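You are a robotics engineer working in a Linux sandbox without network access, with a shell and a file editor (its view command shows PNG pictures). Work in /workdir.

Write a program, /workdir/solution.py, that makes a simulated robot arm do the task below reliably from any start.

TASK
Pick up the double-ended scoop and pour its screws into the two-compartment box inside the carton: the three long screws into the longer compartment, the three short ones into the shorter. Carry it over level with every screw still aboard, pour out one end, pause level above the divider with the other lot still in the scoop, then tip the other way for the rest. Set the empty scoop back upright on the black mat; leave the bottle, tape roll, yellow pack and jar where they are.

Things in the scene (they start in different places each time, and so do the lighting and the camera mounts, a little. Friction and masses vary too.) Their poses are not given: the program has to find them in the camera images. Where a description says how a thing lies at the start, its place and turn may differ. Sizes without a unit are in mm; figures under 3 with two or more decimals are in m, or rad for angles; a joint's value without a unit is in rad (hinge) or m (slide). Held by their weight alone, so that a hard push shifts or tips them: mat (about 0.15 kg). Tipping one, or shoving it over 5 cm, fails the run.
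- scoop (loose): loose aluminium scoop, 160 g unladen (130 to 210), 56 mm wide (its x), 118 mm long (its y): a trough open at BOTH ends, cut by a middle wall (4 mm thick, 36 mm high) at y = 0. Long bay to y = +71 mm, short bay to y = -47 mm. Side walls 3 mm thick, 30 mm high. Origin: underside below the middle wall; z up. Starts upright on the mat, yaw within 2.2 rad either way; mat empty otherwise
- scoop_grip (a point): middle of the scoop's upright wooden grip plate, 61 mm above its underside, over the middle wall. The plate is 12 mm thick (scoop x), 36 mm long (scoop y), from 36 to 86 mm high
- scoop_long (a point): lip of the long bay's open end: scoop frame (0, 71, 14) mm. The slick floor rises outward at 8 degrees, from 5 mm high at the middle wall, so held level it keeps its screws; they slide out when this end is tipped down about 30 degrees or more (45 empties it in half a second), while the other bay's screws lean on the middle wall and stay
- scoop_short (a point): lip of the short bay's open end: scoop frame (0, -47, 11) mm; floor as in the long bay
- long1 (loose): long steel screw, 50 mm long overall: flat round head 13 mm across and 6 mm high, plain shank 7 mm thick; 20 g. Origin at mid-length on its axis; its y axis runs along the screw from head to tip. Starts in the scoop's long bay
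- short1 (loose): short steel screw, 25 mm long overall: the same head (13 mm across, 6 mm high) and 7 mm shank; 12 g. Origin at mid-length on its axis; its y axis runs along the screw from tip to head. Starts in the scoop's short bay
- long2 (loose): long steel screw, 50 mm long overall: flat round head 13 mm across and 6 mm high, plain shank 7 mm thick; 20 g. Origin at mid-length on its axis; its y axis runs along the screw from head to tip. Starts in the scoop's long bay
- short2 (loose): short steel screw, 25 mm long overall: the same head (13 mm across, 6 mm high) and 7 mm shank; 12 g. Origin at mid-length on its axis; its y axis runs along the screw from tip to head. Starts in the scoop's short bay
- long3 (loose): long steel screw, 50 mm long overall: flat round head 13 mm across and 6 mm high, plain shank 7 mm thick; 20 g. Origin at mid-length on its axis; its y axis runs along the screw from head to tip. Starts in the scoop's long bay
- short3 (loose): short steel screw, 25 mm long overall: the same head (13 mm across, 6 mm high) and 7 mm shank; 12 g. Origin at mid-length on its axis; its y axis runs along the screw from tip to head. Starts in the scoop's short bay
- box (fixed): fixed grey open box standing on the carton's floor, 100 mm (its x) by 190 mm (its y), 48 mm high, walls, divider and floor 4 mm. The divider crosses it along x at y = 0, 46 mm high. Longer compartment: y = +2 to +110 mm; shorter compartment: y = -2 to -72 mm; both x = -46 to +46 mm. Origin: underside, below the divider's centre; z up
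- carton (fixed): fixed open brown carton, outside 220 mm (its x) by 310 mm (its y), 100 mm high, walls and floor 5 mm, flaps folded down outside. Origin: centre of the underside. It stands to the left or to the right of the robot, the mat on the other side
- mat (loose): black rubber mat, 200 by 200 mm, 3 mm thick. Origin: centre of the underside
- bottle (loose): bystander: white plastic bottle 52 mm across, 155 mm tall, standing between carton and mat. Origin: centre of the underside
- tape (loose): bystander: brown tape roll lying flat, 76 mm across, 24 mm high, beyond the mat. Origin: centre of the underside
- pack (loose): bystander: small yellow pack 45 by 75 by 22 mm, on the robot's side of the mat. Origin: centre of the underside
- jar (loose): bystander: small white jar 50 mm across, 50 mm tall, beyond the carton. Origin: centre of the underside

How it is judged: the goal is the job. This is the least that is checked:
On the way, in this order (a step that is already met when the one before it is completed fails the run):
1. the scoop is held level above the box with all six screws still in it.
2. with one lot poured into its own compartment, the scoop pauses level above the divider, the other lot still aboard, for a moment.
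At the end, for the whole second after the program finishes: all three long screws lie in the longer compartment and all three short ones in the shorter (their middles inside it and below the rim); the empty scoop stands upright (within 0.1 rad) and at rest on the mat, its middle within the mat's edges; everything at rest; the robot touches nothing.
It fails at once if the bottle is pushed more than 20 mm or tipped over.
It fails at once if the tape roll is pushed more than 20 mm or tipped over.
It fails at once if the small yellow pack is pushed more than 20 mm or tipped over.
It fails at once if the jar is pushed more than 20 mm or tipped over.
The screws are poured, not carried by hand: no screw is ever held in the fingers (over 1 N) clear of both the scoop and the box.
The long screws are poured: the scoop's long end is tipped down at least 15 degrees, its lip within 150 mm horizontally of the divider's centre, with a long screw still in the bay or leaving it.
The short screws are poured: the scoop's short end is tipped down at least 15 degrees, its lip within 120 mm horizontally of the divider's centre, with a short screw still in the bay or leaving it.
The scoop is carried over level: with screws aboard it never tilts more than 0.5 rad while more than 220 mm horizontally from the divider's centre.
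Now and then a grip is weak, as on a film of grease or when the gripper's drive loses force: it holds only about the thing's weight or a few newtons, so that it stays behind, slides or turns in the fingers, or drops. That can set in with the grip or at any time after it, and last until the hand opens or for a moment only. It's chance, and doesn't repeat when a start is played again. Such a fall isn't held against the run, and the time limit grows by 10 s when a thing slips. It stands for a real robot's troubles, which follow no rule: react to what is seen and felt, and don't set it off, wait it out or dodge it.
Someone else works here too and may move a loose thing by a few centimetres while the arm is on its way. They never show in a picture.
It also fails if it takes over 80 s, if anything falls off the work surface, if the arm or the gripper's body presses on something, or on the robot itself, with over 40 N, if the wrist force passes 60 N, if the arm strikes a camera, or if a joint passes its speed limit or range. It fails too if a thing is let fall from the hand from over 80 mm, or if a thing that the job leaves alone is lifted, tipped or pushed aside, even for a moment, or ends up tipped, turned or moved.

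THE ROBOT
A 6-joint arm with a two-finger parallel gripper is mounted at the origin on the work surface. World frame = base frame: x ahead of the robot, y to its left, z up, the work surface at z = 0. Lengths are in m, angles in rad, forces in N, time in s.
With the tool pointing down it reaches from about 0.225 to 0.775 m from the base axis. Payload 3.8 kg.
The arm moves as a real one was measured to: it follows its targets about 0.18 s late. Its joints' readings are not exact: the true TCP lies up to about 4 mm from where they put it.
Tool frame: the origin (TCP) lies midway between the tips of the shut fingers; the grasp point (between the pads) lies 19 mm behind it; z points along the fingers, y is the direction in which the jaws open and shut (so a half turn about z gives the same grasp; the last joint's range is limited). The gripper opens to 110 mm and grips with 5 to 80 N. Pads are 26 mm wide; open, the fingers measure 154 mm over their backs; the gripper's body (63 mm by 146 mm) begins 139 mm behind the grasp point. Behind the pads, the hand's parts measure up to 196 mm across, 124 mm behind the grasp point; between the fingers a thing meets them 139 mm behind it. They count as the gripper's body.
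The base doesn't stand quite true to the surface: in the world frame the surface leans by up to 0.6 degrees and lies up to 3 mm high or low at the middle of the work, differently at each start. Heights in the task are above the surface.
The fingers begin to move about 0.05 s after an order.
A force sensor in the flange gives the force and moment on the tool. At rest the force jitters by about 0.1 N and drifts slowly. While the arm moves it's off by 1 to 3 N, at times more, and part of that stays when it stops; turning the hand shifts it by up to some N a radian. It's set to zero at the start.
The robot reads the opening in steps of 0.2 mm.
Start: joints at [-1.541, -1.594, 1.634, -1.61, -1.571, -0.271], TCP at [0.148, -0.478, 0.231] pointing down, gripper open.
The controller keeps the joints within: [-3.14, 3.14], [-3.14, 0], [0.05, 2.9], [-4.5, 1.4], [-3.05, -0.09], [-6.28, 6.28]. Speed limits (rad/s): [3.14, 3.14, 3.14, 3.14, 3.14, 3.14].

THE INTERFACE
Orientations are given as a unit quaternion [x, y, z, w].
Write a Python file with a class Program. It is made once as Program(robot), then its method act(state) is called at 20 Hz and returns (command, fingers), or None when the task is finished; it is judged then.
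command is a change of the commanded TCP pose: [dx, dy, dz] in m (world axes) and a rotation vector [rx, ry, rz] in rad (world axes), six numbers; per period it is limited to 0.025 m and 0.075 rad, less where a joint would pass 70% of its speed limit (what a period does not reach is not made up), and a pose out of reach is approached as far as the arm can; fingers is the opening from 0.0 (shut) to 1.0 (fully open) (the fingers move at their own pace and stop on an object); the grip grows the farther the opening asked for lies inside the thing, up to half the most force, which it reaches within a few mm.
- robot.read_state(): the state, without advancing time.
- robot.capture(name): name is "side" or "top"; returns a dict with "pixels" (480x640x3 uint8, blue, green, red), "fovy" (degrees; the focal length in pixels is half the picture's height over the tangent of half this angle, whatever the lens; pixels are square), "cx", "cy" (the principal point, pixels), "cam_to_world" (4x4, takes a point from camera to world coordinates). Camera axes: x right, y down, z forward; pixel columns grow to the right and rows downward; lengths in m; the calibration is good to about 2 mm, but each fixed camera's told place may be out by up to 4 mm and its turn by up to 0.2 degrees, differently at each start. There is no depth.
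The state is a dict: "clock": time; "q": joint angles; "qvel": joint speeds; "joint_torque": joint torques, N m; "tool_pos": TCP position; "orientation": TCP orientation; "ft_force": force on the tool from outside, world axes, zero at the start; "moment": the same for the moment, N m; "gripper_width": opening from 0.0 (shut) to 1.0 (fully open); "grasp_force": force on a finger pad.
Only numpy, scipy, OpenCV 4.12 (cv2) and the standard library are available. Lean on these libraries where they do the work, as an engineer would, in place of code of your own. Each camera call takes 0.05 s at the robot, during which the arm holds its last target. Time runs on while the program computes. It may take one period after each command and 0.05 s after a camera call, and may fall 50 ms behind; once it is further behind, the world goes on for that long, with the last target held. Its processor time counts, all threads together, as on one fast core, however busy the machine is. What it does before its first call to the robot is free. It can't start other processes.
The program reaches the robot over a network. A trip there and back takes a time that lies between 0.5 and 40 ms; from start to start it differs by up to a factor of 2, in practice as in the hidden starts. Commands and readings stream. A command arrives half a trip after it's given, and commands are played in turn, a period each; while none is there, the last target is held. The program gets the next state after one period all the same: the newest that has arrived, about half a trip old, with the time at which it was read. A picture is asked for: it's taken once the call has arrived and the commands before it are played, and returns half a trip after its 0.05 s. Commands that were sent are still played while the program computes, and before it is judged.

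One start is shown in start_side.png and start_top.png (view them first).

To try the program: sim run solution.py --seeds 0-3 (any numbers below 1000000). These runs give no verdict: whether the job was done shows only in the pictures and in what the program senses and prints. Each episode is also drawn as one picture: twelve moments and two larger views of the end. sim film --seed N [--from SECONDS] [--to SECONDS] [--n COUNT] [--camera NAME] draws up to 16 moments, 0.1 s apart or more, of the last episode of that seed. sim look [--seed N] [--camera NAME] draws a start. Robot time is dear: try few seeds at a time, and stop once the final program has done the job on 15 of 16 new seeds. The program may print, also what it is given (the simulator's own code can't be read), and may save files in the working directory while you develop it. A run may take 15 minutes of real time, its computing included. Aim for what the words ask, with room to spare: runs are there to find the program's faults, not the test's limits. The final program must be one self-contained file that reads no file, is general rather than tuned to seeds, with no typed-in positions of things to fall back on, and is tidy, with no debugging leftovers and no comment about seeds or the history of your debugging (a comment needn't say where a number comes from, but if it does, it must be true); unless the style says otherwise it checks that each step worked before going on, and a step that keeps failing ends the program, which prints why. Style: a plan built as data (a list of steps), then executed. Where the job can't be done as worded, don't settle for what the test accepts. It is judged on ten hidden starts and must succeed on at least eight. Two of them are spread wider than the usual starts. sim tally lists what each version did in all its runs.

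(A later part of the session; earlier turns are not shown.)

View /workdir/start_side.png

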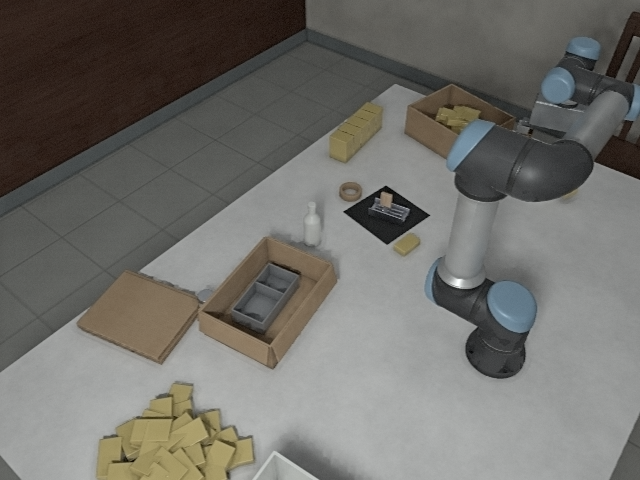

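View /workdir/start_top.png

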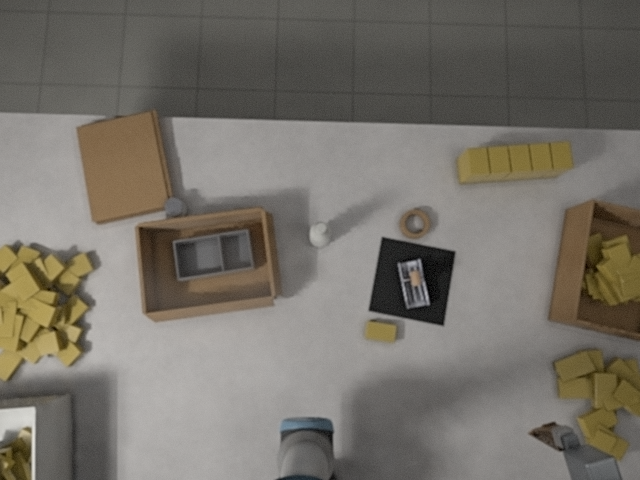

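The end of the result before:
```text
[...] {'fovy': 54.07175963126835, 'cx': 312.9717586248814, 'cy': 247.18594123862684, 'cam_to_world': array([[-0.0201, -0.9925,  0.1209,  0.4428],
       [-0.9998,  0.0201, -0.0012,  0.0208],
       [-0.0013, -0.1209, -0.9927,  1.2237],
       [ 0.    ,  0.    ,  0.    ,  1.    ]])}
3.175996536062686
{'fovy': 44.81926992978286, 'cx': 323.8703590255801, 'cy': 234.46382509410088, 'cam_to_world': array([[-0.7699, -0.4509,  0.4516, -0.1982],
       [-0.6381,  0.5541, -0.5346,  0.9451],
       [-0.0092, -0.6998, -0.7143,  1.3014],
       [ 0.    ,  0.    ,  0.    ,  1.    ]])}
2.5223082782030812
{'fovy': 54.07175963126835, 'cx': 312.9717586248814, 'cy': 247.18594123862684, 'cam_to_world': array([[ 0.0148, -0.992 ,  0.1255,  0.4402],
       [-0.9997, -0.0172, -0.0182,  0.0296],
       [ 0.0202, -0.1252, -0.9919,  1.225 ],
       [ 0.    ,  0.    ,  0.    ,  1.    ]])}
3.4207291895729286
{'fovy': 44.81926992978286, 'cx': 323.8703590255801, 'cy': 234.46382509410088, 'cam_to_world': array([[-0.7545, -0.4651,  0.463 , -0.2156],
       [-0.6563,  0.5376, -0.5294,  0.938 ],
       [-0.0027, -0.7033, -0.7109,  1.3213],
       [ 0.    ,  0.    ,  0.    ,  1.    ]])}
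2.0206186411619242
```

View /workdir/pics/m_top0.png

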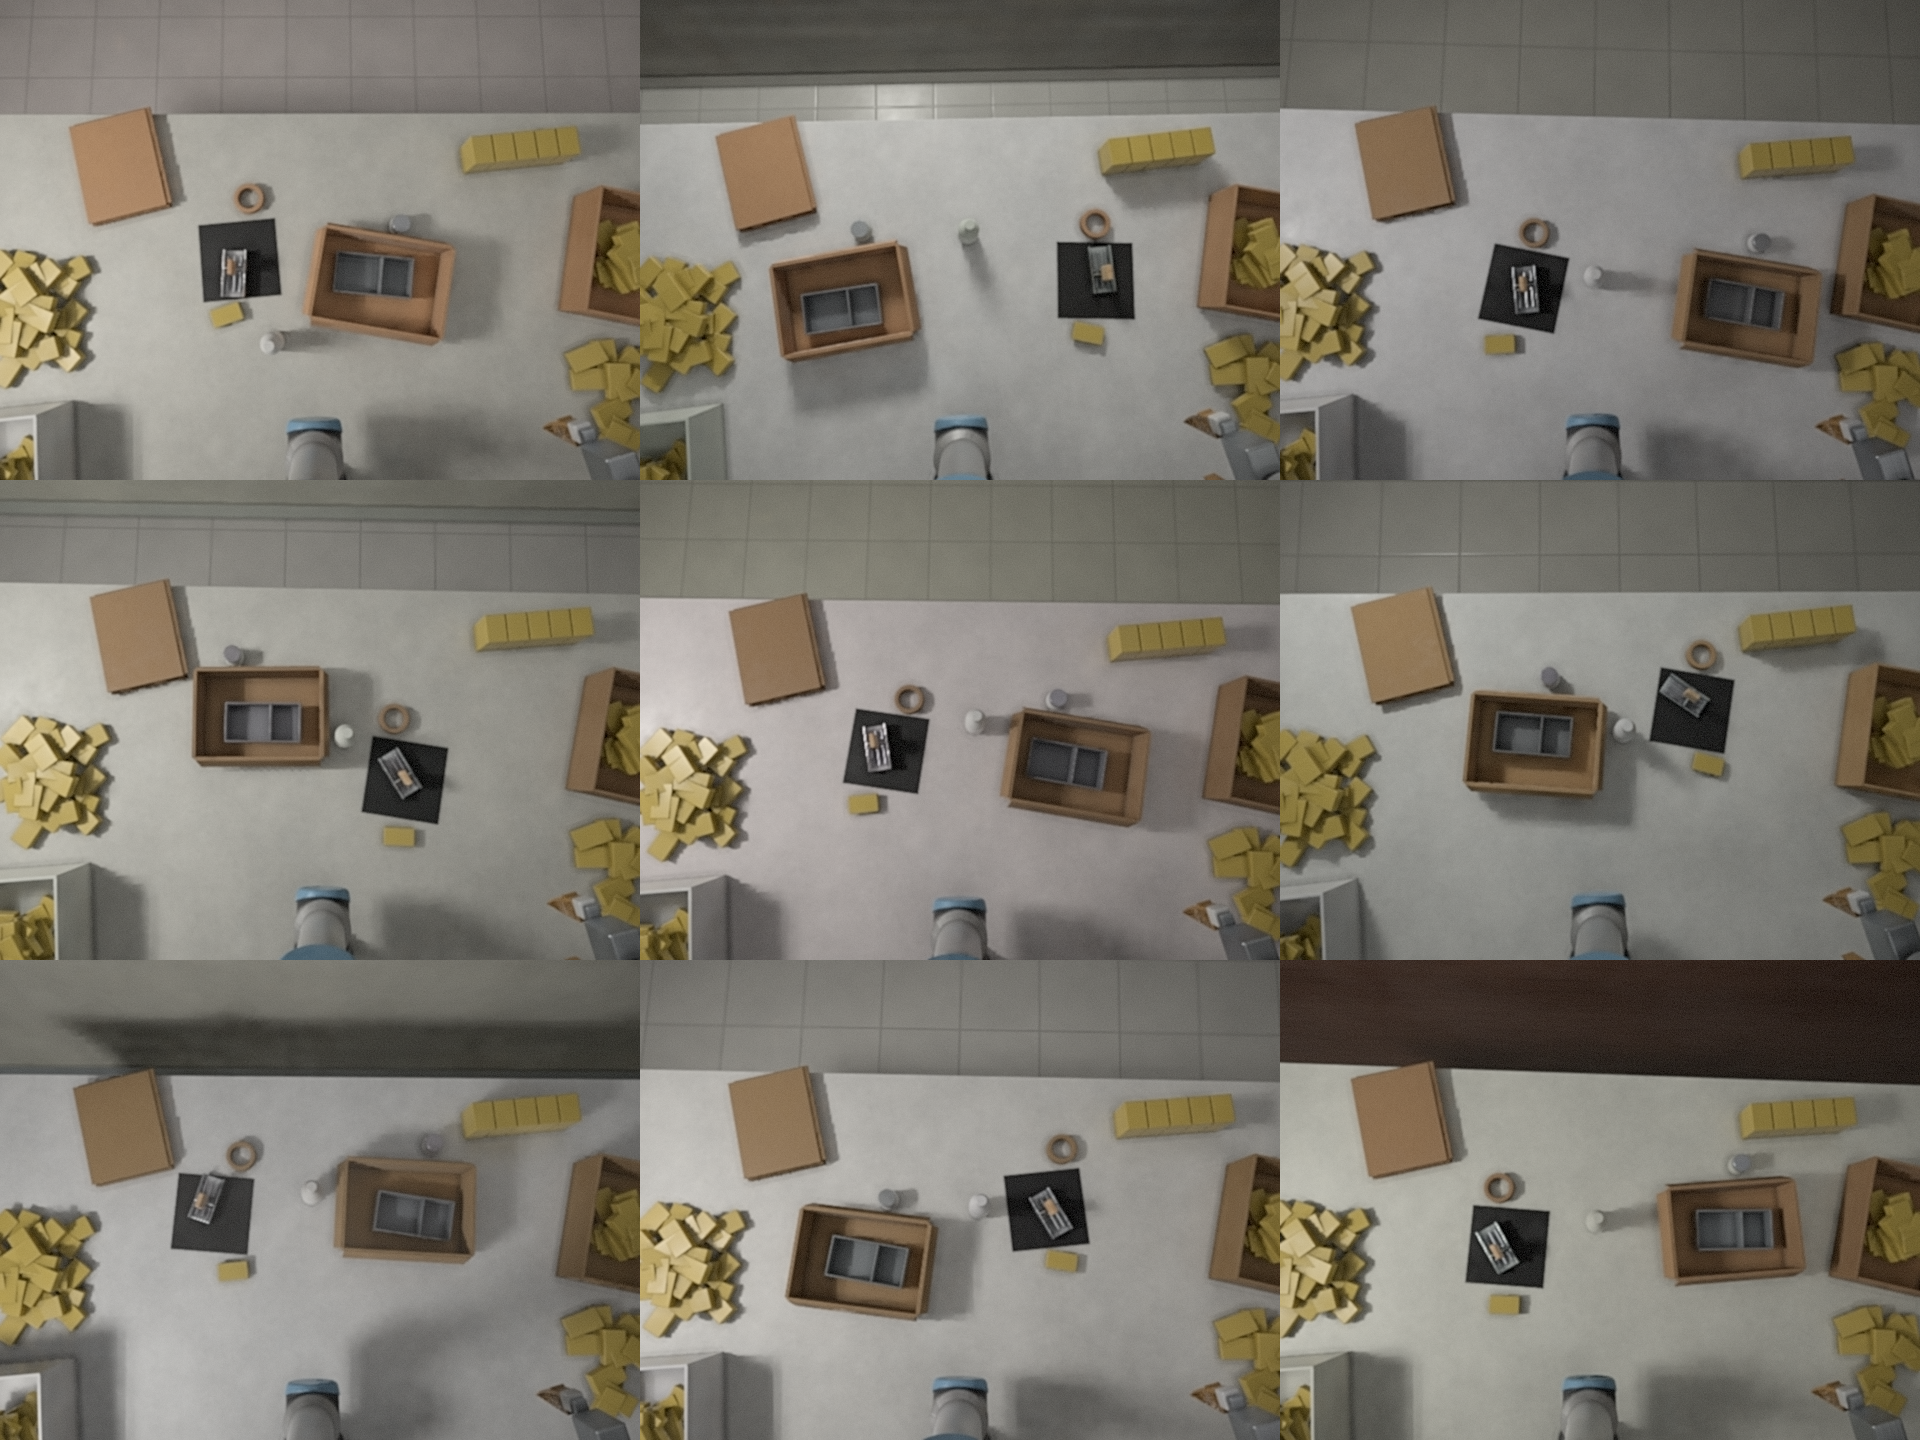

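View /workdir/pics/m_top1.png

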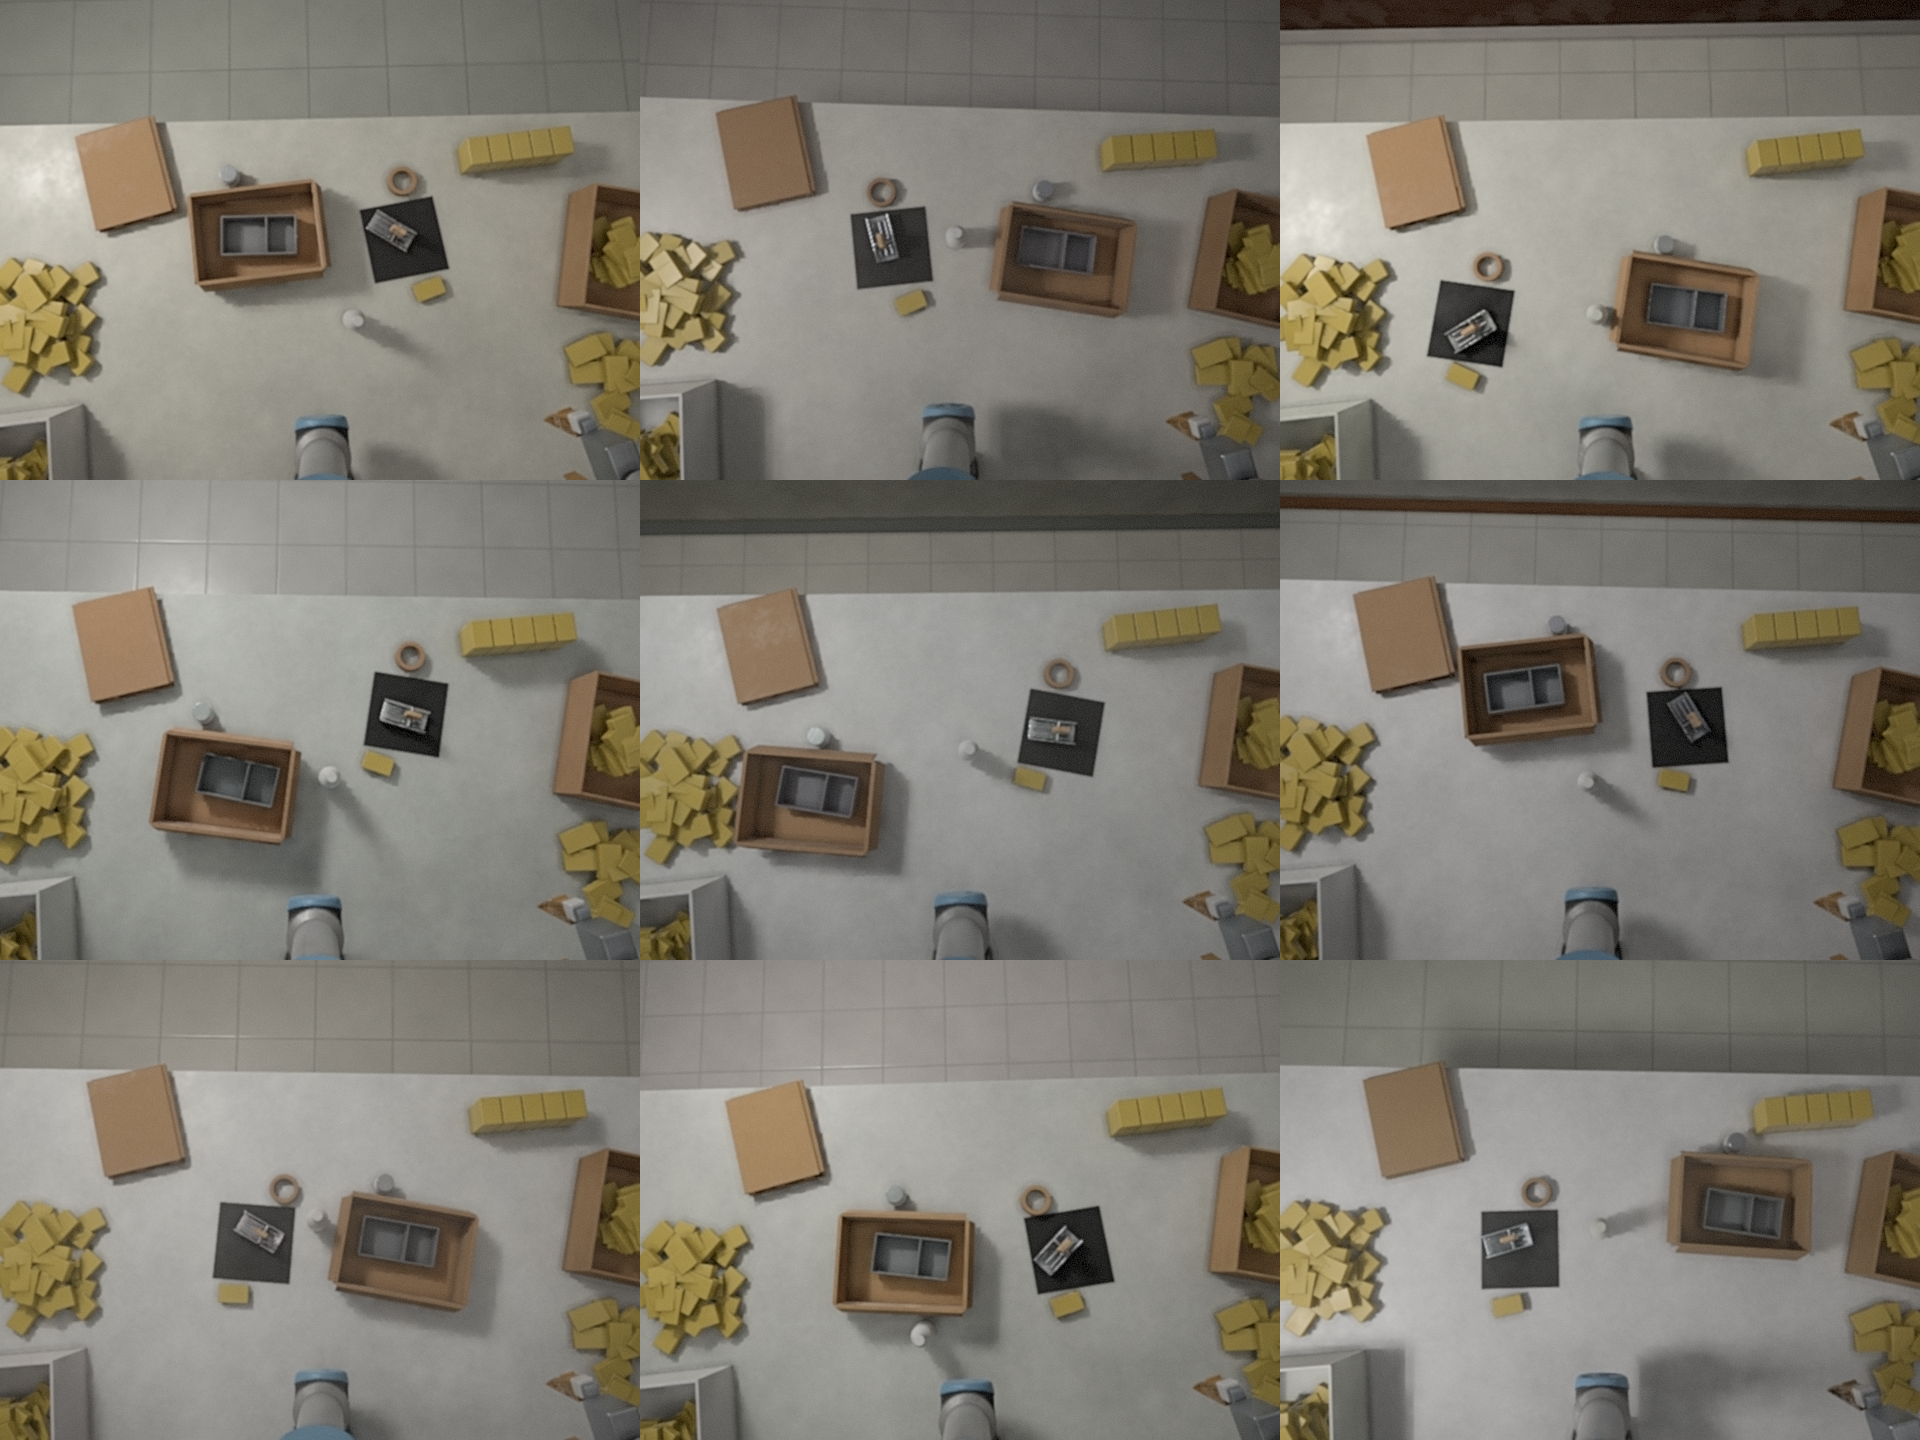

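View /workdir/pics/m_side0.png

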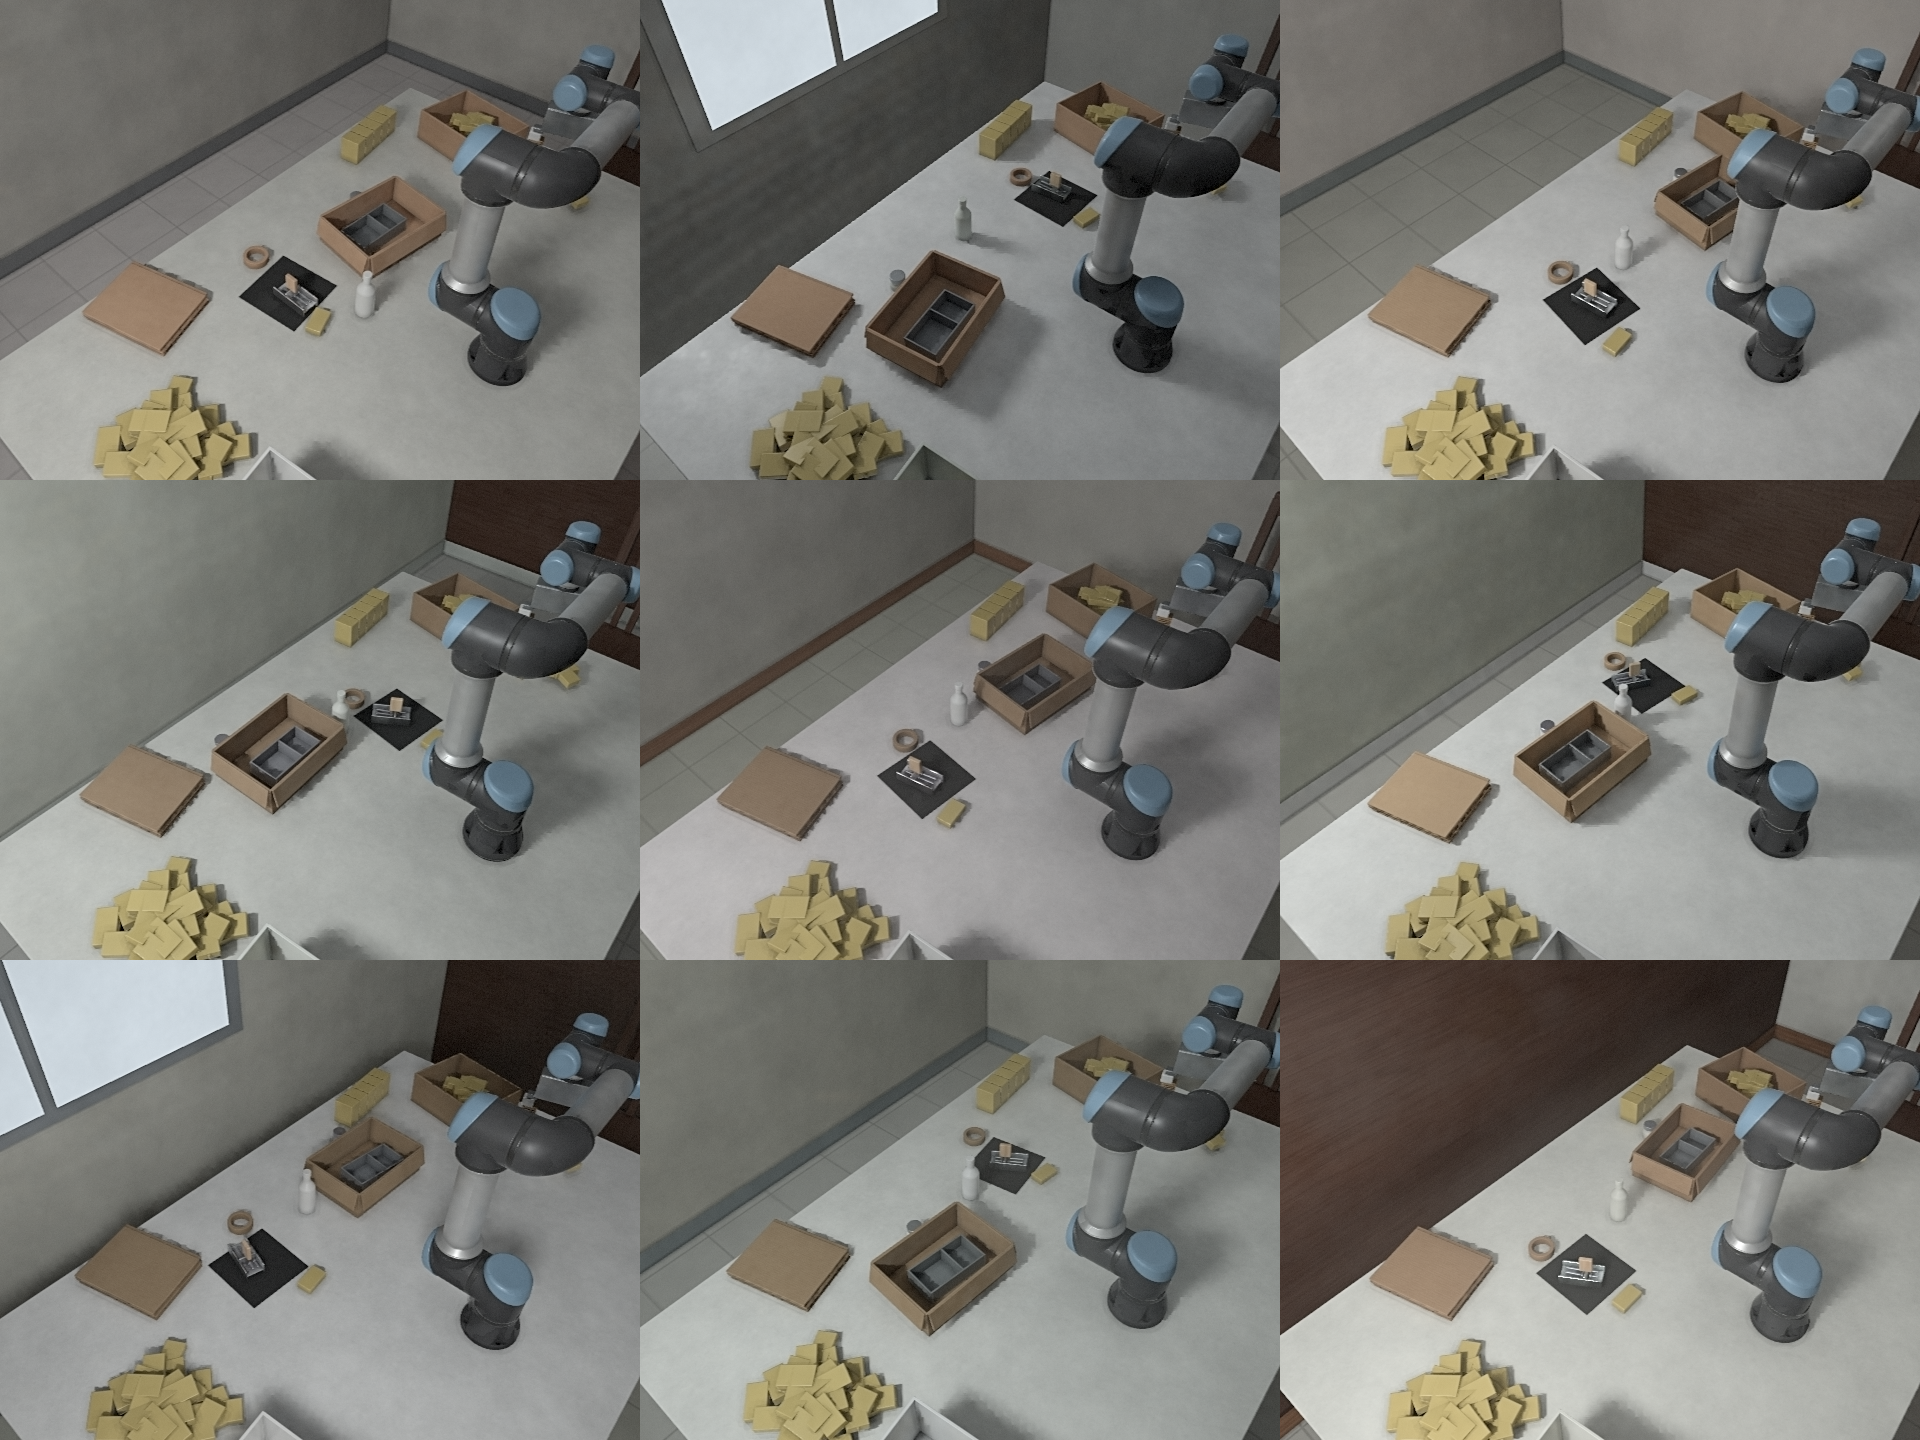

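```bash
cd /workdir; cat > common.py <<'E'
import pickle,numpy as np,cv2
np.set_printoptions(precision=4,suppress=True,linewidth=160)
def load(i): return pickle.load(open(f'data/s{i}.pkl','rb'))
def proj(c,P):
    T=np.linalg.inv(c['cam_to_world']);p=np.asarray(P)@T[:3,:3].T+T[:3,3];f=240/np.tan(np.radians(c['fovy']/2))
    return p[...,:2]/p[...,2:]*f+[c['cx'],c['cy']]
def back(c,uv,z):
    f=240/np.tan(np.radians(c['fovy']/2));T=c['cam_to_world']
    d=T[:3,:3]@np.array([(uv[0]-c['cx'])/f,(uv[1]-c['cy'])/f,1]);return T[:3,3]+d*(z-T[2,3])/d[2]
def grid(ims,n):
    ims=list(ims)
    while len(ims)%n: ims.append(np.zeros_like(ims[0]))
    return np.vstack([np.hstack(ims[i:i+n]) for i in range(0,len(ims),n)])
E
python3 - <<'E'
from common import *
uv=[(234,272),(462,270),(244,288),(401,293),(237,268),(404,215),(206,238),(411,252),(217,287),(392,231),(243,238),(191,331)]
ims=[]
for i,u in enumerate(uv):
    d=load(i);P=back(d['top'][0],u,.03)
    for c in('top','side'):
        im=np.mean([x['pixels'] for x in d[c]],0).astype(np.uint8);p=proj(d[c][0],P)
        ims.append(cv2.resize(cv2.getRectSubPix(im,(64,64),tuple(np.round(p)+.5)),None,fx=5,fy=5,interpolation=cv2.INTER_CUBIC))
cv2.imwrite('pics/z.png',grid(ims,6))
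# straightness of the table edge
for i in (0,3,8):
    g=load(i)['top'][0]['pixels'].mean(2);g=cv2.GaussianBlur(g,(9,1),0);gy=np.gradient(g,axis=0)[95:130]
    xs=np.r_[5:60:10,200:640:20];ys=[]
    for x in xs:
        k=gy[:,x].argmax();w=gy[k-2:k+3,x];ys.append(95+k+w@np.arange(-2,3)/w.sum())
    p=np.polyfit(xs,ys,1);print(np.round(ys-np.polyval(p,xs),1))
E
```

View /workdir/pics/z.png

```text
[ 0.   0.  -0.1  0.2  0.1  0.1 -0.  -0.1 -0.1 -0.  -0.1 -0.  -0.1 -0.1 -0.1  0.1  0.  -0.   0.  -0.  -0.   0.   0.   0.   0.1  0.2 -0.1  0. ]
[-0.1 -0.1 -0.2 -0.   0.  -0.   0.3  0.1 -0.1  0.   0.1  0.3  0.1 -0.  -0.1 -0.   0.1  0.1  0.  -0.1 -0.1 -0.1  0.1 -0.1 -0.1 -0.1 -0.1  0.1]
[ 0.1  0.1 -0.   0.1  0.  -0.1 -0.1 -0.1 -0.   0.  -0.  -0.   0.  -0.  -0.   0.  -0.1 -0.  -0.   0.  -0.   0.1  0.1 -0.  -0.1  0.1  0.1 -0.1]
```

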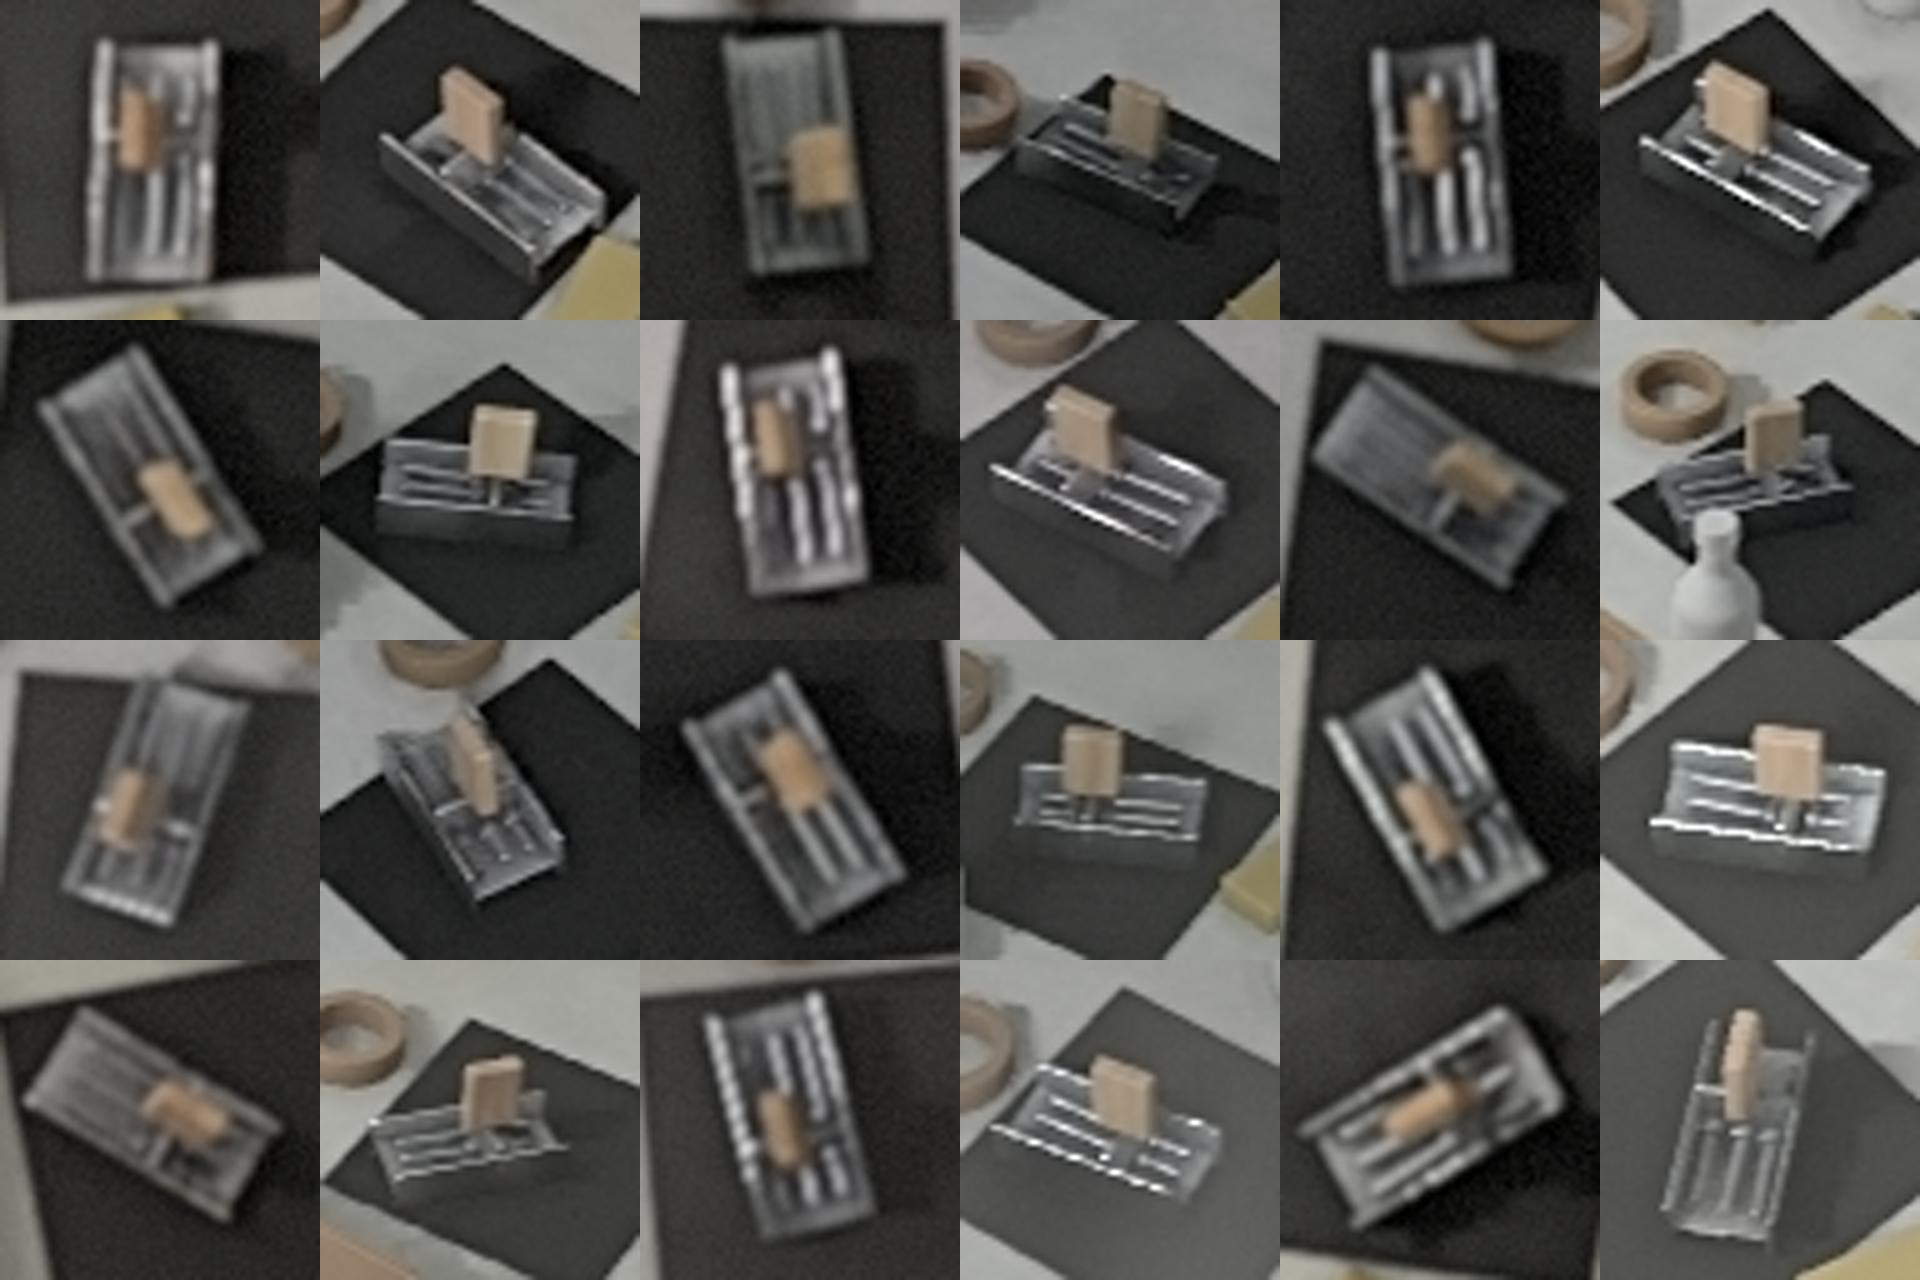

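```bash
cd /workdir; cat > vis.py <<'E'
import cv2
import numpy as np
from scipy import ndimage, optimize
from scipy.spatial.transform import Rotation as Rot

MAT_SIZE, MAT_TOP = 0.200, 0.003
BOX_RIM, DIVIDER_TOP, BOX_FLOOR = 0.053, 0.051, 0.009
PLATE_MIDDLE = np.array([0.0, 0.0, 0.061])
UP = np.array([0.0, 0.0, 1.0])

class StepFailed(Exception):
    pass

class Pose:
    """A rigid transform."""
    def __init__(self, pos, rot):
        self.pos, self.rot = np.array(pos, float), rot
    @classmethod
    def level(cls, x, y, z, yaw):
        return cls([x, y, z], Rot.from_euler("z", yaw))
    def __mul__(self, other):
        return Pose(self.apply(other.pos), self.rot * other.rot)
    def inv(self):
        return Pose(-self.rot.inv().apply(self.pos), self.rot.inv())
    def apply(self, points):
        return np.asarray(points) @ self.rot.as_matrix().T + self.pos
    def at_height(self, z):
        return Pose([*self.pos[:2], z], self.rot)
    @property
    def yaw(self):
        x, y, _ = self.rot.apply([1, 0, 0])
        return np.arctan2(y, x)

class View:
    def __init__(self, shots):
        shot = shots[0]
        self.bgr = np.mean([s["pixels"] for s in shots], axis=0, dtype=np.float32)
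        self.focal = self.bgr.shape[0] / 2 / np.tan(np.radians(shot["fovy"]) / 2)
        self.centre = np.array([shot["cx"], shot["cy"]])
        m = np.asarray(shot["cam_to_world"])
        self.axes, self.origin = m[:3, :3], m[:3, 3]
        blue, green, red = cv2.split(cv2.GaussianBlur(self.bgr, (0, 0), 0.6))
        self.grey = (blue + green + red) / 3
        self.light = np.log(self.grey + 15)
        self.warmth = (red - blue) / (red + blue + 20)
        self.tint = red - blue
        self.redness = (red-green)/(red+green+20)
    def project(self, points):
        local = (points - self.origin) @ self.axes
        return local[..., :2] / local[..., 2:] * self.focal + self.centre
    def ray(self, pixel):
        d = self.axes @ np.append((pixel - self.centre) / self.focal, 1)
        return d / np.linalg.norm(d)
    def unproject(self, pixel, z):
        d = self.ray(pixel)
        return self.origin + d * (z - self.origin[2]) / d[2]
    def sample(self, image, points):
        return read_pixels(image, self.project(points))

def read_pixels(image, pixels):
    return ndimage.map_coordinates(image, [pixels[..., 1], pixels[..., 0]], order=1, mode="nearest")

CELL = 0.0025
CORNER = np.array([0.1,-0.75])
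def plane(z):
    x, y = np.meshgrid(np.arange(0.1, 0.9, CELL), np.arange(-0.75, 0.75, CELL))
    return np.stack([x, y, np.full_like(x, z)], -1)

def best_rectangle(mask, size):
    """Patch of the mask that is most like a rectangle of that size: misfit, x, y, yaw."""
    found = [(np.inf, 0, 0, 0)]
    for c in cv2.findContours(mask.astype(np.uint8), cv2.RETR_LIST, cv2.CHAIN_APPROX_SIMPLE)[0]:
        centre, (w, h), angle = cv2.minAreaRect(c)
        if min(w, h) < 10: continue
        if w > h: w, h, angle = h, w, angle + 90
        misfit = np.abs(np.array([w, h]) * CELL / size - 1).sum() + 1 - cv2.contourArea(cv2.convexHull(c)) / (w * h)
        found.append((misfit, *(CORNER + np.array(centre) * CELL), np.radians(angle)))
    return min(found)

def find_mat(top):
    g = plane(MAT_TOP)
    grey, warmth = top.sample(top.grey, g), top.sample(top.warmth, g)
    neutral = warmth < np.median(warmth) + 0.1
    m, x, y, yaw = min(best_rectangle(ndimage.binary_opening(neutral & (grey < s * np.median(grey))), (MAT_SIZE, MAT_SIZE)) for s in (0.35, 0.5, 0.65))
    return Pose.level(x, y, MAT_TOP, yaw), m

def line(a, b, n): return np.linspace(a, b, n) / 1000

def refine(score, start, steps):
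    start, steps = np.array(start, float), np.array(steps)
    n = len(start)
    r = optimize.minimize(lambda u: -score(start + u * steps), np.zeros(n), method="Nelder-Mead",
        options=dict(initial_simplex=np.vstack([np.zeros(n), np.eye(n)]), xatol=0.05, fatol=1e-3))
    return -r.fun, start + r.x * steps

BOX_LINES = np.array([line((-48,-70,0),(-48,108,0),24), line((48,-70,0),(48,108,0),24),
   line((-44,112,0),(44,112,0),24), line((-44,-74,0),(44,-74,0),24), line((-42,0,-2),(42,0,-2),24)])

def across(view, lines, reach):
    px = view.project(lines)
    t = px[..., -1:, :] - px[..., :1, :]
    n = t[..., ::-1] * [1, -1] / np.linalg.norm(t, axis=-1, keepdims=True)
    return read_pixels(view.light, np.stack([px - reach * n, px, px + reach * n]))

def ridges(view, lines):
    a, m, b = across(view, lines, 1.8)
    return np.tanh((m - (a + b) / 2) / 0.3).mean(-1)

def find_box(top):
    warmth = top.sample(top.warmth, plane(BOX_RIM))
    m, x, y, yaw = min(best_rectangle(ndimage.binary_opening(warmth < np.median(warmth) + s, iterations=2), (0.102, 0.195)) for s in (0.06, 0.1,0.14))
    fits = []
    sc=lambda p: ridges(top, Pose.level(p[0], p[1], BOX_RIM, p[2]).apply(BOX_LINES)).mean()
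    for turn in (yaw, yaw + np.pi):
        mid = Pose.level(x, y, 0, turn)
        starts=[(*mid.apply([dx,dy-0.019,0])[:2],turn) for dx in (-.004,0,.004) for dy in (-.008,-.004,0,.004,.008)]
        fits.append(refine(sc, max(starts,key=sc), (0.002, 0.002, 0.02)))
    s, p = max(fits, key=lambda f: f[0])
    P=Pose.level(p[0], p[1], BOX_RIM, p[2])
    return P, m, [f[0] for f in fits], ridges(top,P.apply(BOX_LINES))

SCOOP_RIMS = np.array([line((x, a, 30), (x, b, 30), 12) for x in (-26.5, 26.5) for a, b in ((-45, 10), (14, 69))])
SCOOP_LIPS = np.array([line((-24, 71, 13), (24, 71, 13), 12), line((24, -47, 10), (-24, -47, 10), 12)])
def scoop_score(view, pose):
    a, _, b = across(view, pose.apply(SCOOP_LIPS), 1.2)
    return (ridges(view, pose.apply(SCOOP_RIMS)).sum() + np.abs(np.tanh((a - b) / 0.6).mean(-1)).sum()) / 6

def plate_blobs(view):
    wood = (view.warmth > np.median(view.warmth[::8,::8]) + 0.09) & (view.tint > 22)
    n, lab, stats, cen = cv2.connectedComponentsWithStats(wood.astype(np.uint8))
    return [(c,s[4]) for s, c in zip(stats, cen) if 40 < s[4] < 400]
E
python3 - <<'E'
from common import *
from vis import *
import time
ims=[];ims2=[]
def draw(v,P,L,w,k):
    c=np.round(v.project(P));im=cv2.resize(cv2.getRectSubPix(v.bgr.astype(np.uint8),(w,w),tuple(c+.5)),None,fx=k,fy=k,interpolation=cv2.INTER_CUBIC)
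    for p in v.project(L.reshape(-1,3)): cv2.circle(im,tuple(np.round((p-c-.5+w/2)*k-.5).astype(int)),1,(0,255,0),-1)
    return im
for i in range(20):
    d=load(i);t=time.time();top,side=View(d['top'][:2]),View(d['side'][:2])
    mat,m=find_mat(top);box,mb,f,r=find_box(top)
    print(i,'mat',mat.pos[:2],round(m,2),'box',box.pos[:2],round(box.yaw,2),round(mb,2),np.round(f,2),r.round(2),round(time.time()-t,2))
    ims2.append(draw(top,box.pos,box.apply(BOX_LINES),110,3))
    o=[]
    for v in(top,side):
        R=[]
        for c,a in plate_blobs(v):
            p=v.unproject(c,.064)
            if np.abs(mat.inv().apply(p)[:2]).max()>.1: continue
            ys=np.arange(0,6.28,.06);s=[scoop_score(v,Pose.level(*p[:2],.003,y)) for y in ys];y=ys[np.argmax(s)]
            F=[refine(lambda q:scoop_score(v,Pose.level(*q[:2],.003,q[2]))-np.sum((q[:2]-p[:2])**2)/.015**2,(*p[:2],yy),(.002,.002,.03)) for yy in(y,y+np.pi)]
            R.append((F[0][0],F[1][0],F[0][1],p,a))
        b=max(R,key=lambda r:r[0]);o.append(b[2]);print('   ',len(R),np.round(b[:2],2),b[2],((b[2][:2]-b[3][:2])*1e3).round(1),b[4],((b[2]-o[0])*1e3).round(1))
        P=Pose.level(*b[2][:2],.003,b[2][2]);ims.append(draw(v,P.pos+[0,0,.03],P.apply(np.vstack([SCOOP_RIMS,SCOOP_LIPS])),60,4))
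cv2.imwrite('pics/z.png',grid(ims,8));cv2.imwrite('pics/z2.png',grid(ims2,5))
E
```

View /workdir/pics/z.png

View /workdir/pics/z2.png

```text
0 mat [0.5627 0.1958] 0.04 box [ 0.5168 -0.1583] -0.11 0.06 [0.35 0.45] [0.42 0.49 0.43 0.37 0.56] 0.07
    1 [0.77 0.46] [0.5395 0.2057 1.5476] [ 0.2 -1.6] 117 [0. 0. 0.]
    1 [0.76 0.41] [0.531  0.205  1.5374] [-0.1  1.4] 119 [ -8.5  -0.8 -10.2]
1 mat [ 0.5027 -0.3471] 0.08 box [0.4412 0.2808] 0.12 0.04 [0.59 0.47] [0.5  0.73 0.54 0.55 0.63] 0.07
    1 [0.73 0.35] [ 0.5136 -0.3574  4.7865] [0.1 1.8] 169 [0. 0. 0.]
    1 [0.54 0.45] [ 0.5158 -0.3645  4.8072] [-0.9  2.2] 82 [ 2.2 -7.1 20.7]
2 mat [0.4865 0.1834] 0.03 box [ 0.4502 -0.3891] -0.16 0.05 [0.35 0.46] [0.41 0.45 0.42 0.45 0.55] 0.06
    1 [0.83 0.48] [0.4945 0.1793 1.6945] [ 0.1 -1.8] 112 [0. 0. 0.]
    1 [0.76 0.42] [0.4976 0.1836 1.6839] [0.  1.8] 136 [  3.1   4.3 -10.7]
3 mat [ 0.4432 -0.2038] 0.05 box [0.5772 0.1434] 0.02 0.04 [0.59 0.48] [0.47 0.53 0.8  0.59 0.58] 0.06
    1 [0.84 0.47] [ 0.447  -0.193   5.2778] [-0.   0.6] 108 [0. 0. 0.]
    1 [0.74 0.38] [ 0.4457 -0.1911  5.2731] [-0.6  0.3] 80 [-1.2  1.9 -4.7]
4 mat [0.5339 0.2004] 0.04 box [ 0.4995 -0.276 ] -0.17 0.06 [0.35 0.46] [0.46 0.49 0.36 0.44 0.54] 0.06
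    1 [0.81 0.48] [0.5523 0.2241 1.7512] [-0.6 -2.3] 84 [0. 0. 0.]
    2 [0.71 0.46] [0.5513 0.2278 1.7386] [ 0.8 -0.1] 72 [ -1.    3.7 -12.6]
5 mat [ 0.6248 -0.2489] 0.06 box [0.5599 0.1414] -0.1 0.05 [0.52 0.65] [0.57 0.76 0.74 0.5  0.66] 0.05
    1 [0.76 0.4 ] [ 0.6511 -0.2342  5.6674] [-1.4  1.6] 77 [0. 0. 0.]
    2 [0.58 0.35] [ 0.652  -0.2294  5.6752] [-1.2  0.6] 58 [0.9 4.8 7.8]
6 mat [0.5797 0.2657] 0.05 box [ 0.5707 -0.2638] -0.14 0.03 [0.39 0.47] [0.51 0.47 0.53 0.43 0.43] 0.07
    1 [0.54 0.3 ] [0.6018 0.2812 4.401 ] [-2.3 -1.3] 80 [0. 0. 0.]
    1 [0.59 0.39] [0.6073 0.2814 4.4208] [0.4 1.1] 71 [ 5.5  0.2 19.8]
7 mat [ 0.5901 -0.2069] 0.03 box [0.4399 0.2204] -0.15 0.05 [0.52 0.64] [0.54 0.63 0.82 0.6  0.62] 0.05
    1 [0.85 0.49] [ 0.5875 -0.2068  2.111 ] [-0.2 -0.1] 130 [0. 0. 0.]
    1 [0.57 0.3 ] [ 0.591  -0.2025  2.0821] [-0.3  2.6] 99 [  3.5   4.3 -28.9]
8 mat [0.4837 0.2159] 0.04 box [ 0.539  -0.3717] 0.04 0.06 [0.53 0.43] [0.5  0.55 0.57 0.51 0.49] 0.05
    1 [0.85 0.48] [0.4696 0.2335 5.2528] [ 0.2 -1.7] 70 [0. 0. 0.]
    2 [0.72 0.38] [0.4658 0.2304 5.2496] [0.2 0.4] 83 [-3.9 -3.1 -3.2]
9 mat [ 0.6156 -0.2249] 0.02 box [0.6291 0.1323] -0.0 0.02 [0.54 0.66] [0.65 0.68 0.78 0.59 0.62] 0.06
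    1 [0.74 0.38] [ 0.6275 -0.1991  5.7103] [-1.2  1.3] 97 [0. 0. 0.]
    1 [0.56 0.32] [ 0.619  -0.1851  5.7281] [-0.7  0.3] 81 [-8.5 14.  17.8]
10 mat [0.5644 0.1648] 0.05 box [ 0.5619 -0.277 ] -0.11 0.06 [0.34 0.44] [0.41 0.54 0.34 0.43 0.48] 0.05
    1 [0.77 0.44] [0.5752 0.1833 4.9993] [ 0.3 -1. ] 77 [0. 0. 0.]
    1 [0.52 0.34] [0.5718 0.1911 4.9991] [-2.1  1.1] 73 [-3.4  7.7 -0.2]
11 mat [0.3953 0.3444] 0.04 box [ 0.4295 -0.2207] -0.13 0.04 [0.37 0.48] [0.44 0.45 0.57 0.39 0.55] 0.06
    1 [0.85 0.49] [0.3821 0.3311 0.5287] [-1.6 -0.7] 101 [0. 0. 0.]
Traceback (most recent call last):
  File "<stdin>", line 23, in <module>
ValueError: max() iterable argument is empty
```

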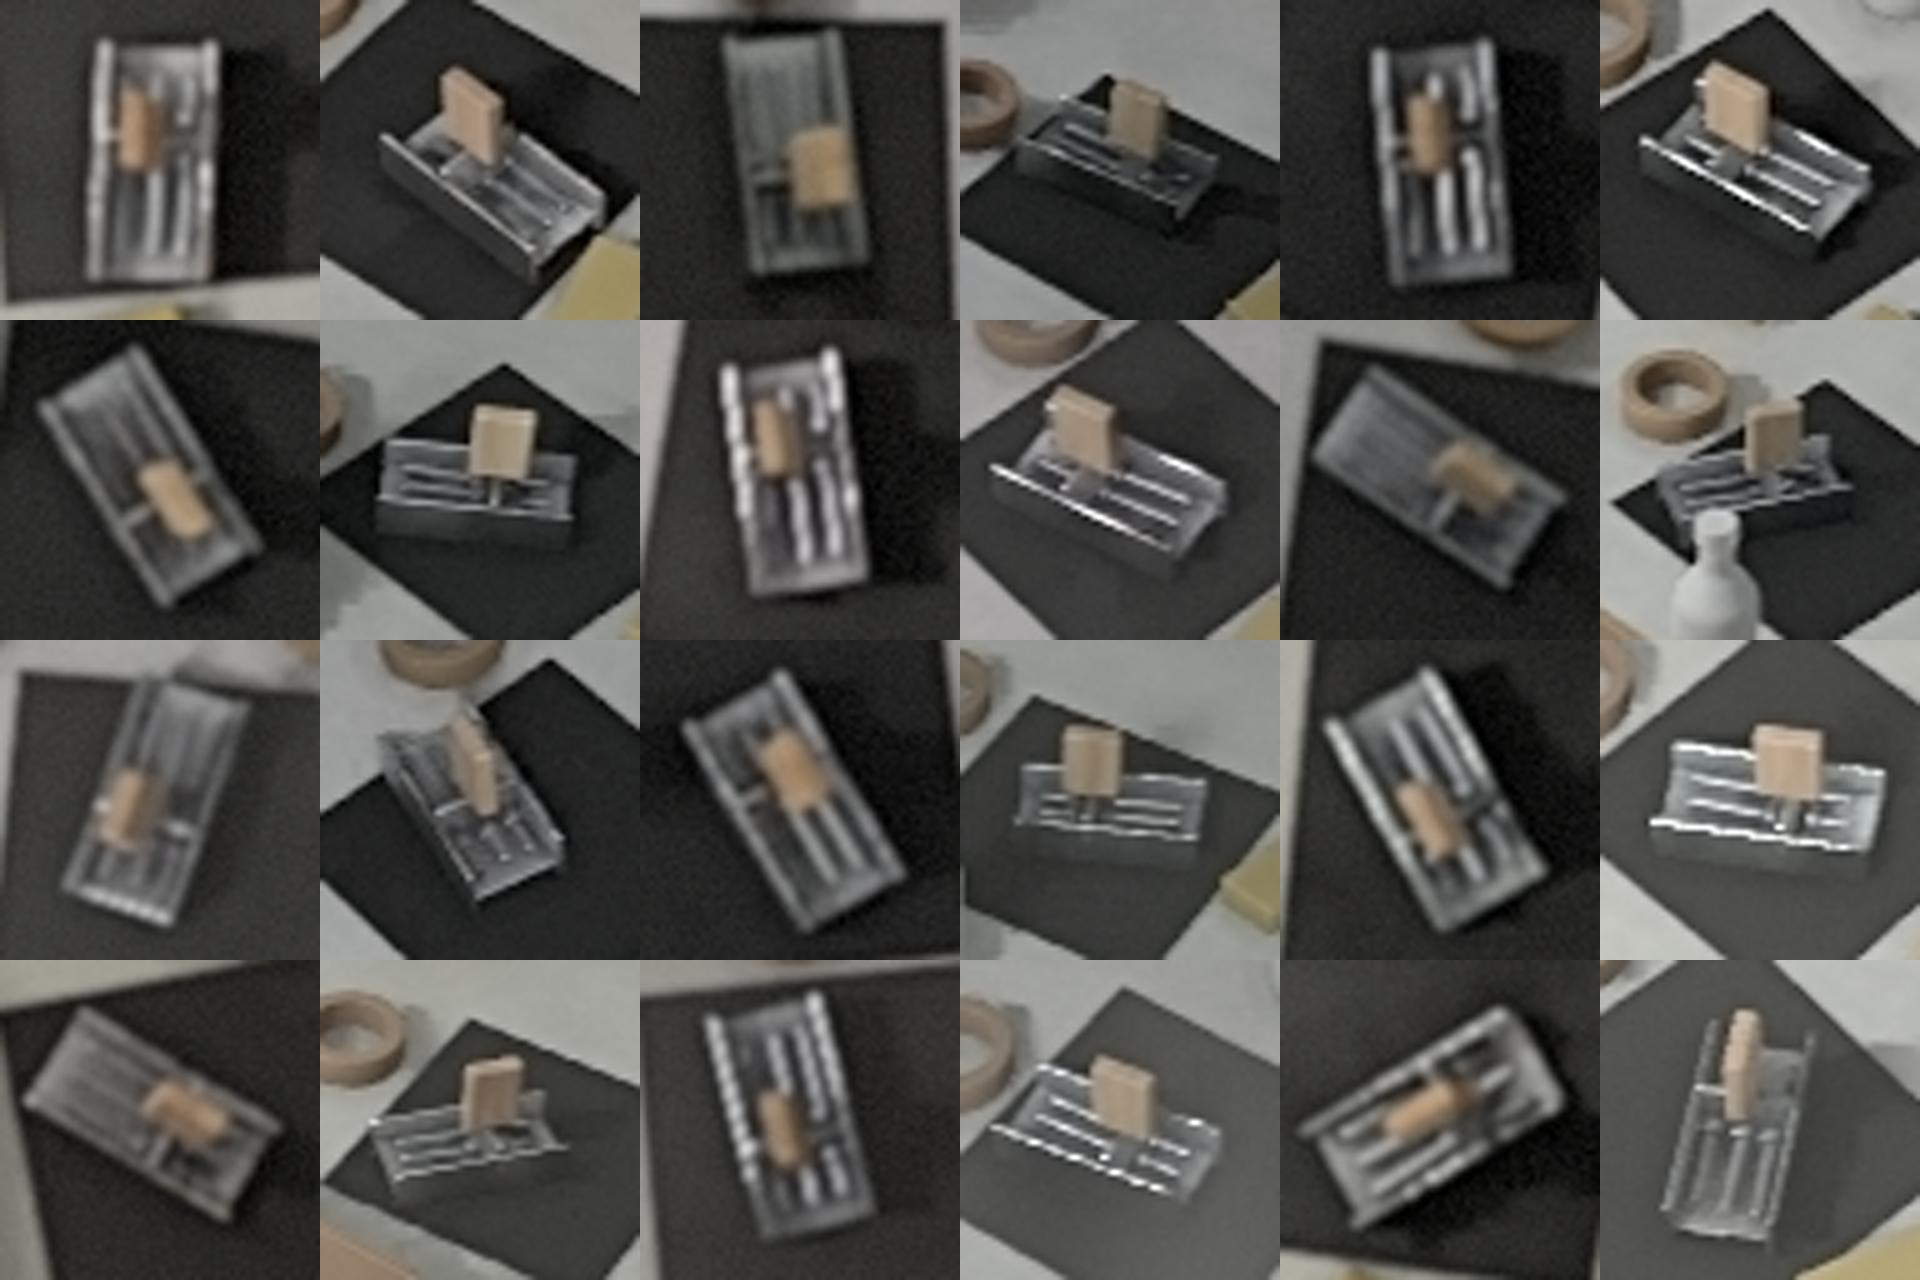

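```text
The path /workdir/pics/z2.png does not exist. Please provide a valid path.
```

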